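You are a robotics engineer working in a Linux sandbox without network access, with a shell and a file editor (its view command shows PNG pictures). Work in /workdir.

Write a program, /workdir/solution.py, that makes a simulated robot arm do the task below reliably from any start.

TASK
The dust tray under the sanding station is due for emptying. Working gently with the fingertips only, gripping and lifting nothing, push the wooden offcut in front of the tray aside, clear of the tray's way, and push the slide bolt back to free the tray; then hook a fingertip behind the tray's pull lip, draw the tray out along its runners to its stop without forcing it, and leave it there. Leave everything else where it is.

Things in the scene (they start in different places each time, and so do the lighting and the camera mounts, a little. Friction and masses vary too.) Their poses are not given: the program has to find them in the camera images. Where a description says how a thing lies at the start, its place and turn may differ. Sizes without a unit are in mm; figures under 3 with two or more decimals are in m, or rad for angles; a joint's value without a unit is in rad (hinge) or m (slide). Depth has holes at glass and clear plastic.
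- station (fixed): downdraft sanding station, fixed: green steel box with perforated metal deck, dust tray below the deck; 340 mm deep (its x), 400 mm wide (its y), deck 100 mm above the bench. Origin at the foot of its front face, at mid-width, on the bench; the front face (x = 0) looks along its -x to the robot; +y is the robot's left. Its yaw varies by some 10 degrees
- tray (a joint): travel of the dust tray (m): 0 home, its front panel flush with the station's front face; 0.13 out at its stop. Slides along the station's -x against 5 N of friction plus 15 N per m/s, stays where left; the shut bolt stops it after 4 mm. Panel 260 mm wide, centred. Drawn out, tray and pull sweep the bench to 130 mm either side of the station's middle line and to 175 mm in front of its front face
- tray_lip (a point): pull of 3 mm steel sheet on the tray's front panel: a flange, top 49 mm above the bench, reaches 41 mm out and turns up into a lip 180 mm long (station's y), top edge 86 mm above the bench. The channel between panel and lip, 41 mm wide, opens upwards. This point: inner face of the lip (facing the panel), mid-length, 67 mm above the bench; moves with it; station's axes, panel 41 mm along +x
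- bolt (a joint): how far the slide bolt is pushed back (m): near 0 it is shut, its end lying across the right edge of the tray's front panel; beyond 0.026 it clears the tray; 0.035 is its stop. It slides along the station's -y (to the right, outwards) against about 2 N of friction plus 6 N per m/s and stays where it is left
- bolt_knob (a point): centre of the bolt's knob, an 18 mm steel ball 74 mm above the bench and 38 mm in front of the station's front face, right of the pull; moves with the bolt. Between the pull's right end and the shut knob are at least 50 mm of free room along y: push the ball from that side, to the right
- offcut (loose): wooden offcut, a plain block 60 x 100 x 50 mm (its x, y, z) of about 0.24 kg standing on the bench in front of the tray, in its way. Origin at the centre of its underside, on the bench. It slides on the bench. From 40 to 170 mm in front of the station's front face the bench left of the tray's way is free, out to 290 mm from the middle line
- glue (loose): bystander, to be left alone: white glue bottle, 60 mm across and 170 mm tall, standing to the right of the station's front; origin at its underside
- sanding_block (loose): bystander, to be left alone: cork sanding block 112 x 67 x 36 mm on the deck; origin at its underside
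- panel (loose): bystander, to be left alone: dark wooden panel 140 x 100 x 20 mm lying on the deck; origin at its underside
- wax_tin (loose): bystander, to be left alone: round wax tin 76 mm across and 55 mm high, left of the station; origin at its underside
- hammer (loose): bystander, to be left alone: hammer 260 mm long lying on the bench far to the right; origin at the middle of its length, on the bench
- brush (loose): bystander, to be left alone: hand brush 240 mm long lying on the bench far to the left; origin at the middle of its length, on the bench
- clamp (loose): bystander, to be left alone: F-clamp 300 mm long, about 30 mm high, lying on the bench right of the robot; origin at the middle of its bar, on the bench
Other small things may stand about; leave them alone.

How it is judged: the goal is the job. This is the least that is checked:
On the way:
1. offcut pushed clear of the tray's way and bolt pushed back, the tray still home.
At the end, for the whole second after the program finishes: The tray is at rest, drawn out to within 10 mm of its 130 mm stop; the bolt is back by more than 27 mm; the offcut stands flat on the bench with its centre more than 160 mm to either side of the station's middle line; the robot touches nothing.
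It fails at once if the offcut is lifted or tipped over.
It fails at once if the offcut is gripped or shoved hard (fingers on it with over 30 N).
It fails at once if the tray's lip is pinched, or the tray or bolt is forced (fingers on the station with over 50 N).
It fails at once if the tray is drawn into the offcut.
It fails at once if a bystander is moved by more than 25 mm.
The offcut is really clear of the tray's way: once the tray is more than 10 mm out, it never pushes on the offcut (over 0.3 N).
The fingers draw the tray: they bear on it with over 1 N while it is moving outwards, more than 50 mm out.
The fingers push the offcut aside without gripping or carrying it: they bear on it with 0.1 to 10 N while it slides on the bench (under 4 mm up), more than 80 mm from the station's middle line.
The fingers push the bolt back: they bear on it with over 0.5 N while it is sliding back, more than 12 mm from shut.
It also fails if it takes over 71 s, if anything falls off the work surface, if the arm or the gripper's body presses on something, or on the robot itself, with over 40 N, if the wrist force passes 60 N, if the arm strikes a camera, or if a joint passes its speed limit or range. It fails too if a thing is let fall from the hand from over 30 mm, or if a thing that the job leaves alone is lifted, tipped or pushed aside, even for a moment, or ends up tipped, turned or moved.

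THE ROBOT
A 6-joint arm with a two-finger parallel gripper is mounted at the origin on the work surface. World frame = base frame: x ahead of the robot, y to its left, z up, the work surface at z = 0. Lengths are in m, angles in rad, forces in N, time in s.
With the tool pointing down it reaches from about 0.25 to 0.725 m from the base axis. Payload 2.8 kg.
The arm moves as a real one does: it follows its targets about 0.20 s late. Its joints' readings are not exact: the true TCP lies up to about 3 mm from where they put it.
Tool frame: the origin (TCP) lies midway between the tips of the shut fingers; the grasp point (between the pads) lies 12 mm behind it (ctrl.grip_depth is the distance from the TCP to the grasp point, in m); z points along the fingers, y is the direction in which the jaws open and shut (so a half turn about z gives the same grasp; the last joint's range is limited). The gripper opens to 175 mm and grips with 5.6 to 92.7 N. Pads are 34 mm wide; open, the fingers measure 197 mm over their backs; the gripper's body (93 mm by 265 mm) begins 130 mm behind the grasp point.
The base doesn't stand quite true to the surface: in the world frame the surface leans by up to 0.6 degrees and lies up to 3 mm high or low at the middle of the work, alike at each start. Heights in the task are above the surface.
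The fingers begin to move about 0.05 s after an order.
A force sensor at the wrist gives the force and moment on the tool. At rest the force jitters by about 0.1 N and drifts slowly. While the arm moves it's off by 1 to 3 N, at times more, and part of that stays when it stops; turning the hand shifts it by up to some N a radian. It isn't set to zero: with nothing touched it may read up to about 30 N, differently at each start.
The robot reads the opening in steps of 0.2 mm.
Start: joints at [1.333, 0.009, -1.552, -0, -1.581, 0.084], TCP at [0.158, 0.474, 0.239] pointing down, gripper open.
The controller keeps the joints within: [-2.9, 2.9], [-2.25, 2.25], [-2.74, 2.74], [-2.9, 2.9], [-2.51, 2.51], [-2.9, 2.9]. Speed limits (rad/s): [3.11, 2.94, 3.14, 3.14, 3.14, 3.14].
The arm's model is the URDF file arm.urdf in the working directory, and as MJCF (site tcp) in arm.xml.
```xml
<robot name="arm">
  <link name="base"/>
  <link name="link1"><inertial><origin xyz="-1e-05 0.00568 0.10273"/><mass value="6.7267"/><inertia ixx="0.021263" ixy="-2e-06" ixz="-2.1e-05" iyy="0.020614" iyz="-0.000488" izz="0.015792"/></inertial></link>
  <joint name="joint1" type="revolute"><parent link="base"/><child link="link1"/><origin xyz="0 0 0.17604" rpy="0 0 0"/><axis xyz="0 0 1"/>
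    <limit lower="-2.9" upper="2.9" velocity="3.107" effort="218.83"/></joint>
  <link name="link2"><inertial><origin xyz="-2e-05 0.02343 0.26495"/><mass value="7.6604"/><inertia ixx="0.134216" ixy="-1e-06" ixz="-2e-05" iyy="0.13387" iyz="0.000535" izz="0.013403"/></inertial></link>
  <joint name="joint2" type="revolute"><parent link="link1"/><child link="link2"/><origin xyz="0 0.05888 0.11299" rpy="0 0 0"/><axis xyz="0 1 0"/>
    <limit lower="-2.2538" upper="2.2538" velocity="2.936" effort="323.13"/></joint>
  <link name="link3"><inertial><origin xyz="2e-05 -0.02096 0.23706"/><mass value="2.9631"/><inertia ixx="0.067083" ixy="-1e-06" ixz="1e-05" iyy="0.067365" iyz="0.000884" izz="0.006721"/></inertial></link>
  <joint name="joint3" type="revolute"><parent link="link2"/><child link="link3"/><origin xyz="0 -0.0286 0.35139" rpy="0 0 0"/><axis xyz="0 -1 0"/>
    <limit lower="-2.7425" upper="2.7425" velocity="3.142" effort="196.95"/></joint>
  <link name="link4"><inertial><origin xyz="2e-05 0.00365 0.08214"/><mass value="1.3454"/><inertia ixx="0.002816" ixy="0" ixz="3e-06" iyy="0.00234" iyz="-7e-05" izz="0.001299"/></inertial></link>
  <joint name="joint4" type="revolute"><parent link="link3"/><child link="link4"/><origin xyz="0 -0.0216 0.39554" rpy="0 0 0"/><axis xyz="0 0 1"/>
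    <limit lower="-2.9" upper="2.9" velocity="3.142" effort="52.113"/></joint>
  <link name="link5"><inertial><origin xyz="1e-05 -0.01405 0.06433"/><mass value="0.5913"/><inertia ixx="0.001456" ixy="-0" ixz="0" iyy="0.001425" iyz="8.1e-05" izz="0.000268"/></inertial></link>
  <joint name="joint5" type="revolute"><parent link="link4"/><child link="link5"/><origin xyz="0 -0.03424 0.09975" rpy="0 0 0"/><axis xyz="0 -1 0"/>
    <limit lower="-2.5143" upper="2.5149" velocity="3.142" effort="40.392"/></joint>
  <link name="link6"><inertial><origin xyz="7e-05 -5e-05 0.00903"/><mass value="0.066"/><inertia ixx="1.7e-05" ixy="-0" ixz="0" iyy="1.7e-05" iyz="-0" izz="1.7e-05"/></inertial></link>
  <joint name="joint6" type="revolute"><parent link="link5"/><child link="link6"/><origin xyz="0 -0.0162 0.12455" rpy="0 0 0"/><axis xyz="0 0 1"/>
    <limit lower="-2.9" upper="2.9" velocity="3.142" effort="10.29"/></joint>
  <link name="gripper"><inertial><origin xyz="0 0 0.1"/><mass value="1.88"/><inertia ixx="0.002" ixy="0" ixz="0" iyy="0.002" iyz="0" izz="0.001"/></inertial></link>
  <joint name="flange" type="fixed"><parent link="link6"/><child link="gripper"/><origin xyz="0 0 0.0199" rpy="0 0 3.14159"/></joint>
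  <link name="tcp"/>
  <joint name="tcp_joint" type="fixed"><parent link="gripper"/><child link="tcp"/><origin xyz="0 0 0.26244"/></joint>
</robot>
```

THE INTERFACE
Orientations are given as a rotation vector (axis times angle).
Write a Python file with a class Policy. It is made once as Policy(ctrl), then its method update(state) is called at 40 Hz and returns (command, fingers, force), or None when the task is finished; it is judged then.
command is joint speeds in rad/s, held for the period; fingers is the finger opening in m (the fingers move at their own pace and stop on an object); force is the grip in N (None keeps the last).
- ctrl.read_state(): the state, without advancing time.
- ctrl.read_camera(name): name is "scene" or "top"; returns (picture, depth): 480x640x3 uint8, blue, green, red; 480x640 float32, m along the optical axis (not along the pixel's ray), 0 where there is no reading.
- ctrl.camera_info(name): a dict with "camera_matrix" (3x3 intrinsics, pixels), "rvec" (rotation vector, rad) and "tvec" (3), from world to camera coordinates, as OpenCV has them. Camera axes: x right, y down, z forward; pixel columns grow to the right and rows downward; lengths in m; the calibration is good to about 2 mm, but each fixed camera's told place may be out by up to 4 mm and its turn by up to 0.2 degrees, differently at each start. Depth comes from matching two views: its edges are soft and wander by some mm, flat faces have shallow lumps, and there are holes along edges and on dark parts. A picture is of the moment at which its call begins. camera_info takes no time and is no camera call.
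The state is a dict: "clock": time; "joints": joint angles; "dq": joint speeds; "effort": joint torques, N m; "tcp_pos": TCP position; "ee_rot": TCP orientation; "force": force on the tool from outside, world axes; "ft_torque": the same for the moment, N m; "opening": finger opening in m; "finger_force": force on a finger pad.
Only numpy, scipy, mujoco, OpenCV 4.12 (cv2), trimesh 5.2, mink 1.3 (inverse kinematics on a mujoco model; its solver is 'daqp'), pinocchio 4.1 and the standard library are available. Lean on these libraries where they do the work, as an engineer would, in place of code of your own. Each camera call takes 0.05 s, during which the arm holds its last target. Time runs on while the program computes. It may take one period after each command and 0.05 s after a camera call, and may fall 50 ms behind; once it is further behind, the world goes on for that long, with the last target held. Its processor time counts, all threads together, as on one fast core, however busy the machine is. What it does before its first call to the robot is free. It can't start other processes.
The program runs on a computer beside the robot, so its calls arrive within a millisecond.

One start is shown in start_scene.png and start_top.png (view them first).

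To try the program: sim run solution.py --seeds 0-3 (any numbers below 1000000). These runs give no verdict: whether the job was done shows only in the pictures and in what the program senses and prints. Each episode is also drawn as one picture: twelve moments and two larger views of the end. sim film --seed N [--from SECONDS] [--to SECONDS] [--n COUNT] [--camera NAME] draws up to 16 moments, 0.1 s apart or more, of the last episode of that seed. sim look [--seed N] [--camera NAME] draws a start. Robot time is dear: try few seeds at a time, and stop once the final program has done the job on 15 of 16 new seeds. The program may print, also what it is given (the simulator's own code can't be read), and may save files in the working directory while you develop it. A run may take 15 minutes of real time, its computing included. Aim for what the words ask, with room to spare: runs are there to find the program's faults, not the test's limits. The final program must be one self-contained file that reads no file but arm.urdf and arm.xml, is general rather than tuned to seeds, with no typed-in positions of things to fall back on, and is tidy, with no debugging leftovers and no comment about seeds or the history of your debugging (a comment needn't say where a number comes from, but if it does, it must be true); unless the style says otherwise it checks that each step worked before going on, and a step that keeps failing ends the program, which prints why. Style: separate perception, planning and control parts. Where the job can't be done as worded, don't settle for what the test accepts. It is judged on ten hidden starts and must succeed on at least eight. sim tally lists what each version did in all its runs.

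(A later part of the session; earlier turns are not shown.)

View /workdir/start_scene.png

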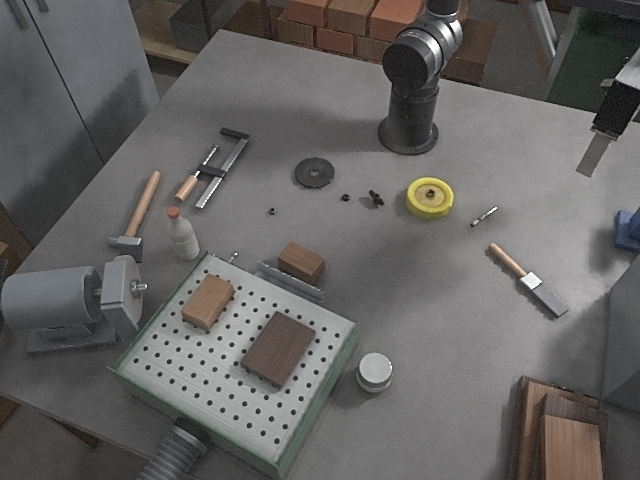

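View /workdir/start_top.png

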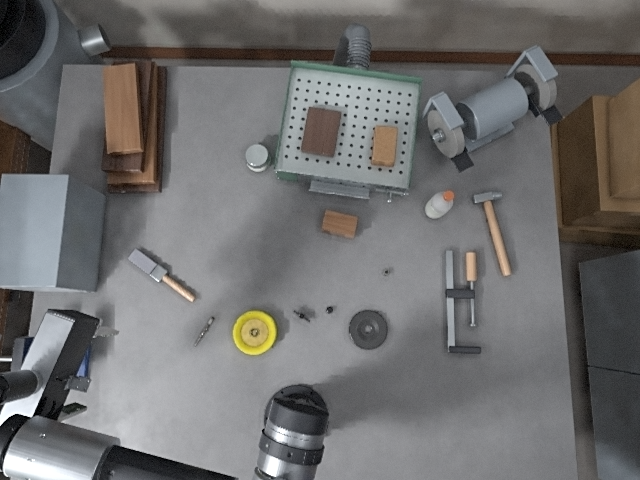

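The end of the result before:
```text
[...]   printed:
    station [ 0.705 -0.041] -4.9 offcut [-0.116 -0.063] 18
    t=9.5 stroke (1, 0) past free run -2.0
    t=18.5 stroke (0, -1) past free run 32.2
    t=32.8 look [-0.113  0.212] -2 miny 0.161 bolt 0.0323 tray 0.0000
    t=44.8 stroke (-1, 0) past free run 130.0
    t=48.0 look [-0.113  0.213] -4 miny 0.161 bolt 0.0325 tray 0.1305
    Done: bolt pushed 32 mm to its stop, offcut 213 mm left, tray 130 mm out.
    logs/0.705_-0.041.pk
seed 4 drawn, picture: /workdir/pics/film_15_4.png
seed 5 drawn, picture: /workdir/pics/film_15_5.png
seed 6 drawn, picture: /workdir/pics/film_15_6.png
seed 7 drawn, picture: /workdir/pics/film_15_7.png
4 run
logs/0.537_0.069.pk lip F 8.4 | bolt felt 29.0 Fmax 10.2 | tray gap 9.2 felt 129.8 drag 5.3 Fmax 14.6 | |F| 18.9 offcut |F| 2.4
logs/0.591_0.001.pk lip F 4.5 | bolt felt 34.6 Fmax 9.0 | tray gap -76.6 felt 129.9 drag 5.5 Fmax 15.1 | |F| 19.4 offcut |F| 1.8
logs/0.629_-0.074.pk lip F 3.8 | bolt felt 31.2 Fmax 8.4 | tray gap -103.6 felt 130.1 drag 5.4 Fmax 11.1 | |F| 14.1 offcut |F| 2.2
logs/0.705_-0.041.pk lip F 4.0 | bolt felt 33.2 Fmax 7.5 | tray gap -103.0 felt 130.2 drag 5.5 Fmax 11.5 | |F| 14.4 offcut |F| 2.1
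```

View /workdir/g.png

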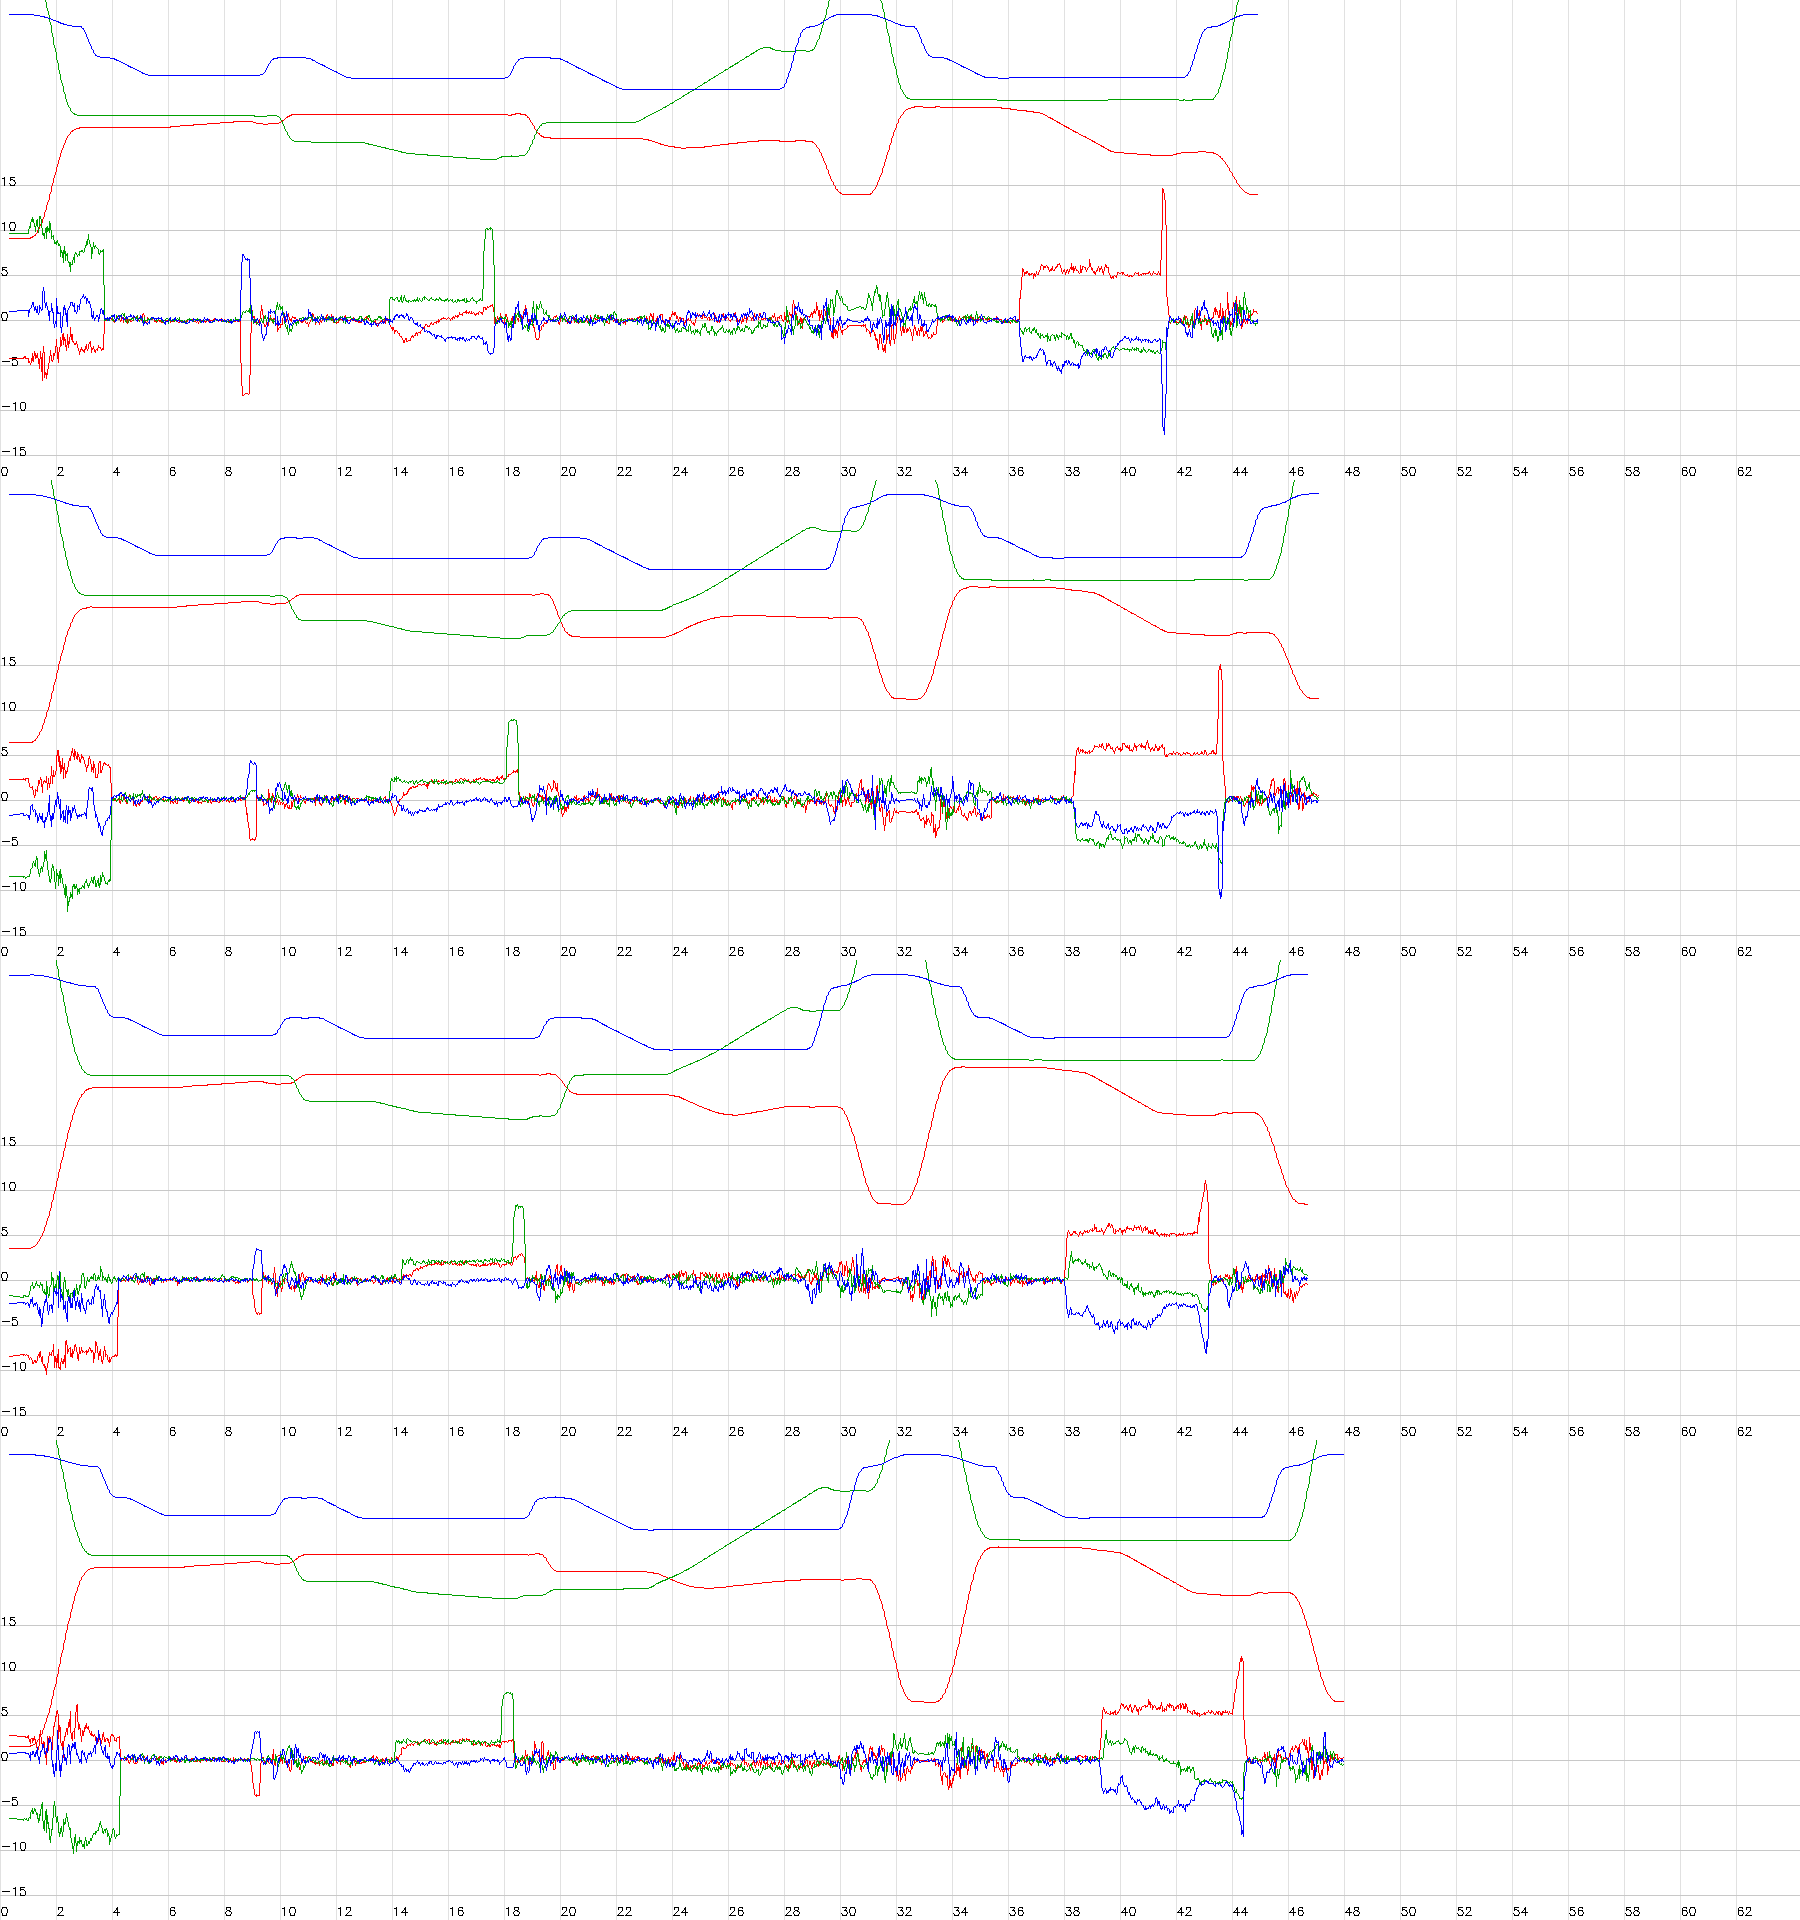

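```bash
cd /workdir; sim film --seed 7 --from 17 --to 25 --n 6 --camera scene
cat solution.py wrap.txt > f1.py; cat >> f1.py <<'E'
_o=plan_offcut_push;_n=[]
def plan_offcut_push(o):
    _n.append(1);p=_o(o);return p[:-80] if len(_n)==1 else p
E
cat solution.py wrap.txt > f2.py; cat >> f2.py <<'E'
_o=plan_tray_pull;_n=[]
def plan_tray_pull(t):
    _n.append(1);p=_o(t)
    if len(_n)==1: p.legs=[p.legs[0],(.08,.045),(.083,.006)]
    return p
E
sim run f1.py --seeds 2; sim run f2.py --seeds 3; ls pics
```

```text
picture: /workdir/pics/part_0_7.png
seed 2: ran (57.85 s)
  peaks (forces smoothed over 0.04 s; joint_speed as a share of its limit): {'wrist_N': 14.76, 'joint_speed': 0.46}
  printed:
    station [0.659 0.052] -7.1 offcut [-0.122 -0.04 ] -12
    t=8.6 stroke (1, 0) past free run -5.3
    t=18.0 stroke (0, -1) past free run 34.9
    t=30.1 look [-0.11  0.13] 0 miny 0.080 bolt 0.0333 tray 0.0000
    clear_way failed: the offcut is still in the tray's way.
    t=41.6 look [-0.111  0.212] 2 miny 0.161 bolt 0.0328 tray 0.0000
    t=53.3 stroke (-1, 0) past free run 129.8
    t=56.2 look [-0.11  0.21] 1 miny 0.160 bolt 0.0343 tray 0.1305
    Done: bolt pushed 34 mm to its stop, offcut 210 mm left, tray 131 mm out.
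    logs/0.659_0.052.pk
seed 2 drawn, picture: /workdir/pics/film_16_2.png
1 run
seed 3: ran (58.45 s, 0.05 s of it while the program computed)
  peaks (forces smoothed over 0.04 s; joint_speed as a share of its limit): {'wrist_N': 14.05, 'joint_speed': 0.55}
  printed:
    station [0.68  0.044] 6.3 offcut [-0.121 -0.034] 12
    t=9.3 stroke (1, 0) past free run -1.8
    t=17.8 stroke (0, -1) past free run 29.1
    t=31.4 look [-0.112  0.209] -2 miny 0.158 bolt 0.0288 tray 0.0000
    t=40.7 stroke (-1, 0) past free run None
    t=43.8 look [-0.113  0.209] -2 miny 0.158 bolt 0.0285 tray 0.0727
    draw_tray failed: the tray's stop was not felt where it should be.
    t=53.8 stroke (-1, 0) past free run 56.9
    t=56.9 look [-0.112  0.209] -2 miny 0.158 bolt 0.0293 tray 0.1300
    Done: bolt pushed 29 mm to its stop, offcut 209 mm left, tray 130 mm out.
    logs/0.680_0.044.pk
seed 3 drawn, picture: /workdir/pics/film_17_3.png
1 run
film_11_0.png
film_11_1.png
film_15_4.png
film_15_5.png
film_15_6.png
film_15_7.png
film_16_2.png
film_17_3.png
film_9_0.png
part_0_7.png
```

View /workdir/pics/part_0_7.png

```bash
cd /workdir; sed -n 1,60p solution.py; awk 'length>120' solution.py
```

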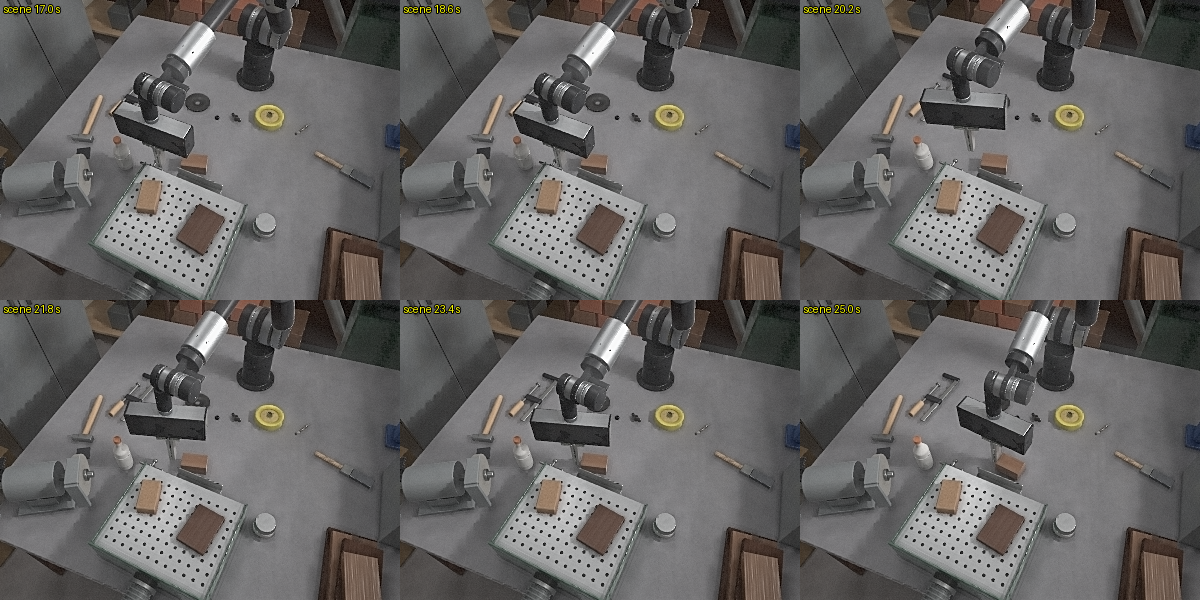

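```text
"""Free the sanding station's dust tray and draw it out, with the shut fingertips only.

The cameras find the station, the bolt's knob and the offcut. A light touch on the pull's lip
corrects the station's fore-aft position. The bolt and the tray are moved until their stops are
felt, and the cameras confirm the results.

Lengths are in m, angles in rad, forces in N. A "pose" is (x, y, height, yaw) of the fingertips in
the station's frame, fingers pointing down; at yaw 0 the fingers' flat backs face the station's y.
"""
from collections import deque
from dataclasses import dataclass

import cv2
import mink
import mujoco
import numpy as np
from scipy import ndimage
from scipy.optimize import least_squares
from scipy.spatial.transform import Rotation

# Sizes of the things and of the hand.
DECK_DEPTH, DECK_WIDTH, DECK_HEIGHT = 0.340, 0.400, 0.100
CHANNEL_WIDTH, LIP_THICKNESS, LIP_HALF_LENGTH = 0.041, 0.003, 0.090
PULL_REACH = CHANNEL_WIDTH + LIP_THICKNESS
TRAY_TRAVEL, TRAY_HALF_WIDTH = 0.130, 0.130
BOLT_TRAVEL, KNOB_RADIUS, KNOB_REACH = 0.035, 0.009, 0.038
OFFCUT_WIDTH, OFFCUT_LENGTH, OFFCUT_HEIGHT = 0.060, 0.100, 0.050
FINGER_HALF_WIDTH, FINGER_THICKNESS = 0.017, 0.011


class StepFailed(Exception):
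    """A step did not work and may be tried again; the message says why."""


class JobFailed(Exception):
    """The job cannot go on; the message says why."""


def rotation_2d(angle):
    return np.array([[np.cos(angle), -np.sin(angle)], [np.sin(angle), np.cos(angle)]])


# ---------------------------------------------------------------------------- perception


@dataclass
class Station:
    """The station's frame: origin and yaw in the world, and the bench plane z = a x + b y + c."""

    origin: np.ndarray
    yaw: float
    bench: np.ndarray

    def to_local(self, xy):
        return (xy - self.origin) @ rotation_2d(self.yaw)

    def to_world(self, pose):
        """The TCP's position and rotation for a pose."""
        xy = self.origin + rotation_2d(self.yaw) @ pose[:2]
        position = np.append(xy, pose[2] + self.bench @ np.append(xy, 1.0))
```

```bash
cd /workdir; cat > a4.py <<'E'
exec(open('off.py').read().split('ims=[]')[0])
for f in sorted(glob.glob('data/*.pk')):
    c=C(pickle.load(open(f,'rb')));top=HeightMap(c,'top',4);S=find_station(top,top.bench)
    m=(top.height>.185)&(top.xy[...,0]>.3)&(top.xy[...,0]<1.1)&(top.xy[...,1]<0)&(top.xy[...,1]>-.7)
    P=S.to_local(top.xy[m]);d=np.linalg.norm(np.maximum(abs(P-[-.041,-.175])-[.047,.133],0),axis=1)
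    print(S.origin,'nearest tall point %.3f'%d.min(),top.xy[m][d.argmin()],top.height[m][d.argmin()].round(3))
E
python a4.py; sim run solution.py --seeds 100-107
```

```text
[ 0.7051 -0.0132] nearest tall point 0.136 [ 0.7938 -0.4081] 0.209
[ 0.6085 -0.0061] nearest tall point 0.247 [ 0.7831 -0.4339] 0.188
[0.6594 0.0515] nearest tall point 0.240 [ 0.8043 -0.4175] 0.206
[0.6799 0.0454] nearest tall point 0.175 [ 0.8075 -0.4113] 0.206
[0.5912 0.0006] nearest tall point 0.239 [ 0.7771 -0.437 ] 0.186
[ 0.7043 -0.042 ] nearest tall point 0.127 [ 0.7819 -0.4325] 0.187
[0.5368 0.0684] nearest tall point 0.313 [ 0.7779 -0.4322] 0.188
[ 0.6285 -0.0742] nearest tall point 0.191 [ 0.7779 -0.4345] 0.186
seed 100: ran (48.23 s, 0.12 s of it while the program computed)
  peaks (forces smoothed over 0.04 s; joint_speed as a share of its limit): {'wrist_N': 14.34, 'joint_speed': 0.58}
  printed:
    Done: bolt pushed 33 mm to its stop, offcut 206 mm left, tray 130 mm out.
seed 101: ran (48.28 s, 0.05 s of it while the program computed)
  peaks (forces smoothed over 0.04 s; joint_speed as a share of its limit): {'wrist_N': 13.52, 'joint_speed': 0.56}
  printed:
    Done: bolt pushed 35 mm to its stop, offcut 211 mm left, tray 130 mm out.
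seed 102: ran (47.36 s, 0.11 s of it while the program computed)
  peaks (forces smoothed over 0.04 s; joint_speed as a share of its limit): {'wrist_N': 19.42, 'joint_speed': 0.5}
  printed:
    Done: bolt pushed 31 mm to its stop, offcut 216 mm left, tray 131 mm out.
seed 103: ran (48.78 s)
  peaks (forces smoothed over 0.04 s; joint_speed as a share of its limit): {'wrist_N': 14.03, 'joint_speed': 0.55}
  printed:
    Done: bolt pushed 35 mm to its stop, offcut 219 mm left, tray 130 mm out.
seed 104: ran (48.61 s, 0.16 s of it while the program computed)
  peaks (forces smoothed over 0.04 s; joint_speed as a share of its limit): {'wrist_N': 13.45, 'joint_speed': 0.49}
  printed:
    Done: bolt pushed 35 mm to its stop, offcut 211 mm left, tray 131 mm out.
seed 105: ran (47.2 s)
  peaks (forces smoothed over 0.04 s; joint_speed as a share of its limit): {'wrist_N': 16.14, 'joint_speed': 0.54}
  printed:
    Done: bolt pushed 32 mm to its stop, offcut 218 mm left, tray 130 mm out.
seed 106: ran (47.5 s, 0.05 s of it while the program computed)
  peaks (forces smoothed over 0.04 s; joint_speed as a share of its limit): {'wrist_N': 14.31, 'joint_speed': 0.53}
  printed:
    Done: bolt pushed 29 mm to its stop, offcut 210 mm left, tray 130 mm out.
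seed 107: ran (48.05 s, 0.17 s of it while the program computed)
  peaks (forces smoothed over 0.04 s; joint_speed as a share of its limit): {'wrist_N': 18.79, 'joint_speed': 0.6}
  printed:
    Done: bolt pushed 31 mm to its stop, offcut 209 mm left, tray 131 mm out.
seed 100 drawn, picture: /workdir/pics/film_25_100.png
seed 101 drawn, picture: /workdir/pics/film_25_101.png
seed 102 drawn, picture: /workdir/pics/film_25_102.png
seed 103 drawn, picture: /workdir/pics/film_25_103.png
seed 104 drawn, picture: /workdir/pics/film_25_104.png
seed 105 drawn, picture: /workdir/pics/film_25_105.png
seed 106 drawn, picture: /workdir/pics/film_25_106.png
seed 107 drawn, picture: /workdir/pics/film_25_107.png
8 run
```

```bash
cd /workdir; sim run solution.py --seeds 108-115; sim tally solution.py; python - <<'E'
import cv2,glob,numpy as np
fs=[glob.glob(f'pics/film_*_{s}.png')[0] for s in range(100,116)]
T=[]
for f,s in zip(fs,range(100,116)):
    im=cv2.imread(f);a=im[0:225,0:300];b=cv2.resize(im[675:1125,600:1200],(300,225),interpolation=cv2.INTER_AREA);c=im[720:945,150:450]
    t=np.hstack([a,b,c]).copy();cv2.putText(t,str(s),(605,215),0,.6,(0,255,255),2);T.append(t)
cv2.imwrite('g.png',np.hstack([np.vstack(T[:8]),np.vstack(T[8:])]))
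E
```

View /workdir/g.png

```text
seed 108: ran (48.68 s)
  peaks (forces smoothed over 0.04 s; joint_speed as a share of its limit): {'wrist_N': 13.33, 'joint_speed': 0.53}
  printed:
    Done: bolt pushed 34 mm to its stop, offcut 210 mm left, tray 130 mm out.
seed 109: ran (47.13 s, 0.12 s of it while the program computed)
  peaks (forces smoothed over 0.04 s; joint_speed as a share of its limit): {'wrist_N': 19.6, 'joint_speed': 0.49}
  printed:
    Done: bolt pushed 34 mm to its stop, offcut 205 mm left, tray 131 mm out.
seed 110: ran (49.53 s, 0.05 s of it while the program computed)
  peaks (forces smoothed over 0.04 s; joint_speed as a share of its limit): {'wrist_N': 14.34, 'joint_speed': 0.51}
  printed:
    Done: bolt pushed 33 mm to its stop, offcut 209 mm left, tray 132 mm out.
seed 111: ran (48.04 s, 0.07 s of it while the program computed)
  peaks (forces smoothed over 0.04 s; joint_speed as a share of its limit): {'wrist_N': 13.37, 'joint_speed': 0.59}
  printed:
    Done: bolt pushed 34 mm to its stop, offcut 207 mm left, tray 132 mm out.
seed 112: ran (49.08 s)
  peaks (forces smoothed over 0.04 s; joint_speed as a share of its limit): {'wrist_N': 14.29, 'joint_speed': 0.47}
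  printed:
    Done: bolt pushed 36 mm to its stop, offcut 216 mm left, tray 130 mm out.
seed 113: ran (47.63 s, 0.06 s of it while the program computed)
  peaks (forces smoothed over 0.04 s; joint_speed as a share of its limit): {'wrist_N': 13.16, 'joint_speed': 0.56}
  printed:
    Done: bolt pushed 29 mm to its stop, offcut 212 mm left, tray 128 mm out.
seed 114: ran (47.75 s)
  peaks (forces smoothed over 0.04 s; joint_speed as a share of its limit): {'wrist_N': 14.77, 'joint_speed': 0.52}
  printed:
    Done: bolt pushed 32 mm to its stop, offcut 209 mm left, tray 130 mm out.
seed 115: ran (50.13 s)
  peaks (forces smoothed over 0.04 s; joint_speed as a share of its limit): {'wrist_N': 13.57, 'joint_speed': 0.58}
  printed:
    Done: bolt pushed 35 mm to its stop, offcut 213 mm left, tray 131 mm out.
seed 108 drawn, picture: /workdir/pics/film_33_108.png
seed 109 drawn, picture: /workdir/pics/film_33_109.png
seed 110 drawn, picture: /workdir/pics/film_33_110.png
seed 111 drawn, picture: /workdir/pics/film_33_111.png
seed 112 drawn, picture: /workdir/pics/film_33_112.png
seed 113 drawn, picture: /workdir/pics/film_33_113.png
seed 114 drawn, picture: /workdir/pics/film_33_114.png
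seed 115 drawn, picture: /workdir/pics/film_33_115.png
8 run
version 1, rec.py: 8 runs, on seeds 0-7; peak wrist force 0 N, highest fall 0 mm, largest shift of a thing to be left alone 0 mm
version 2, t1.py: 1 runs, on seeds 0; peak wrist force 1 N, highest fall 0 mm, largest shift of a thing to be left alone 0 mm
version 3, dev.py: 2 runs, on seeds 0-1; peak wrist force 14 N, highest fall 0 mm, largest shift of a thing to be left alone 0 mm
version 4, dev.py: 4 runs, on seeds 4-7; peak wrist force 19 N, highest fall 0 mm, largest shift of a thing to be left alone 0 mm
version 5, f1.py: 1 runs, on seeds 2; peak wrist force 15 N, highest fall 0 mm, largest shift of a thing to be left alone 0 mm
version 6, f2.py: 1 runs, on seeds 3; peak wrist force 14 N, highest fall 0 mm, largest shift of a thing to be left alone 0 mm
version 7, solution.py as it stands: 16 runs, on seeds 100-115; peak wrist force 20 N, highest fall 0 mm, largest shift of a thing to be left alone 0 mm
```

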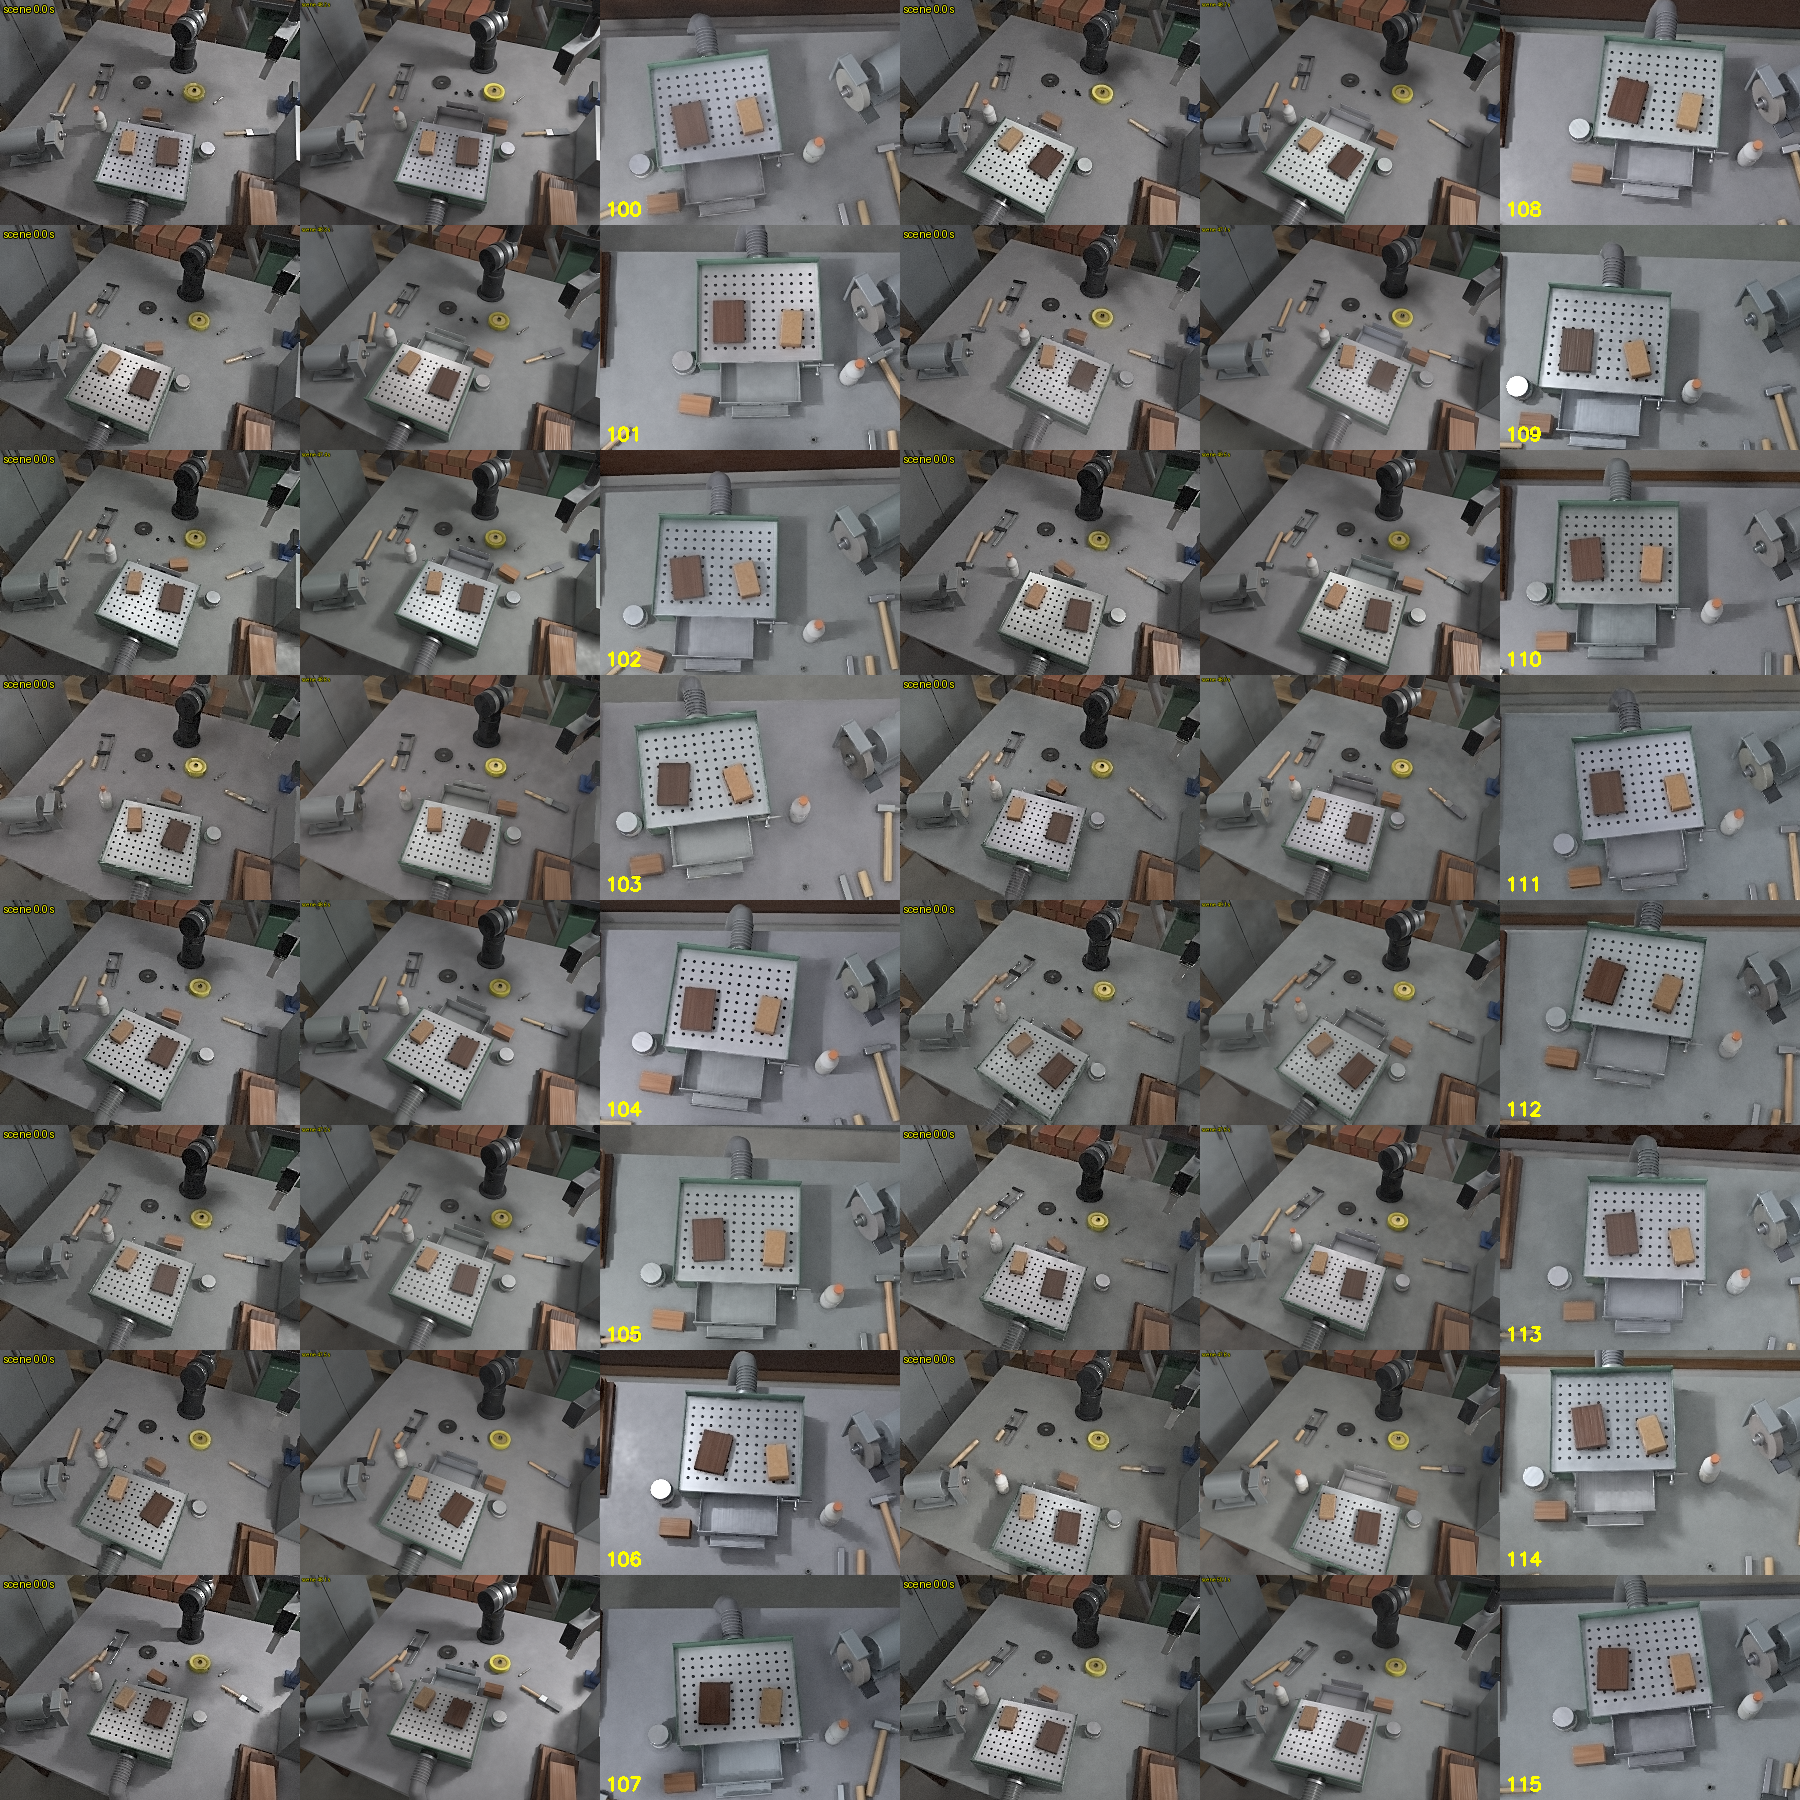

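```bash
cd /workdir; mkdir -p dev_files; mv a[1-4].py an.py dev.py ed.py f[12].py off.py plot.py rec.py t1.p* v2.py view.py wrap.txt g.png o[12].png v_*.png data logs dev_files/; rm -rf __pycache__; ls; sim tally solution.py | tail -1
```

```text
arm.urdf
arm.xml
dev_files
pics
solution.py
start_scene.png
start_top.png
version 7, solution.py as it stands: 16 runs, on seeds 100-115; peak wrist force 20 N, highest fall 0 mm, largest shift of a thing to be left alone 0 mm
```

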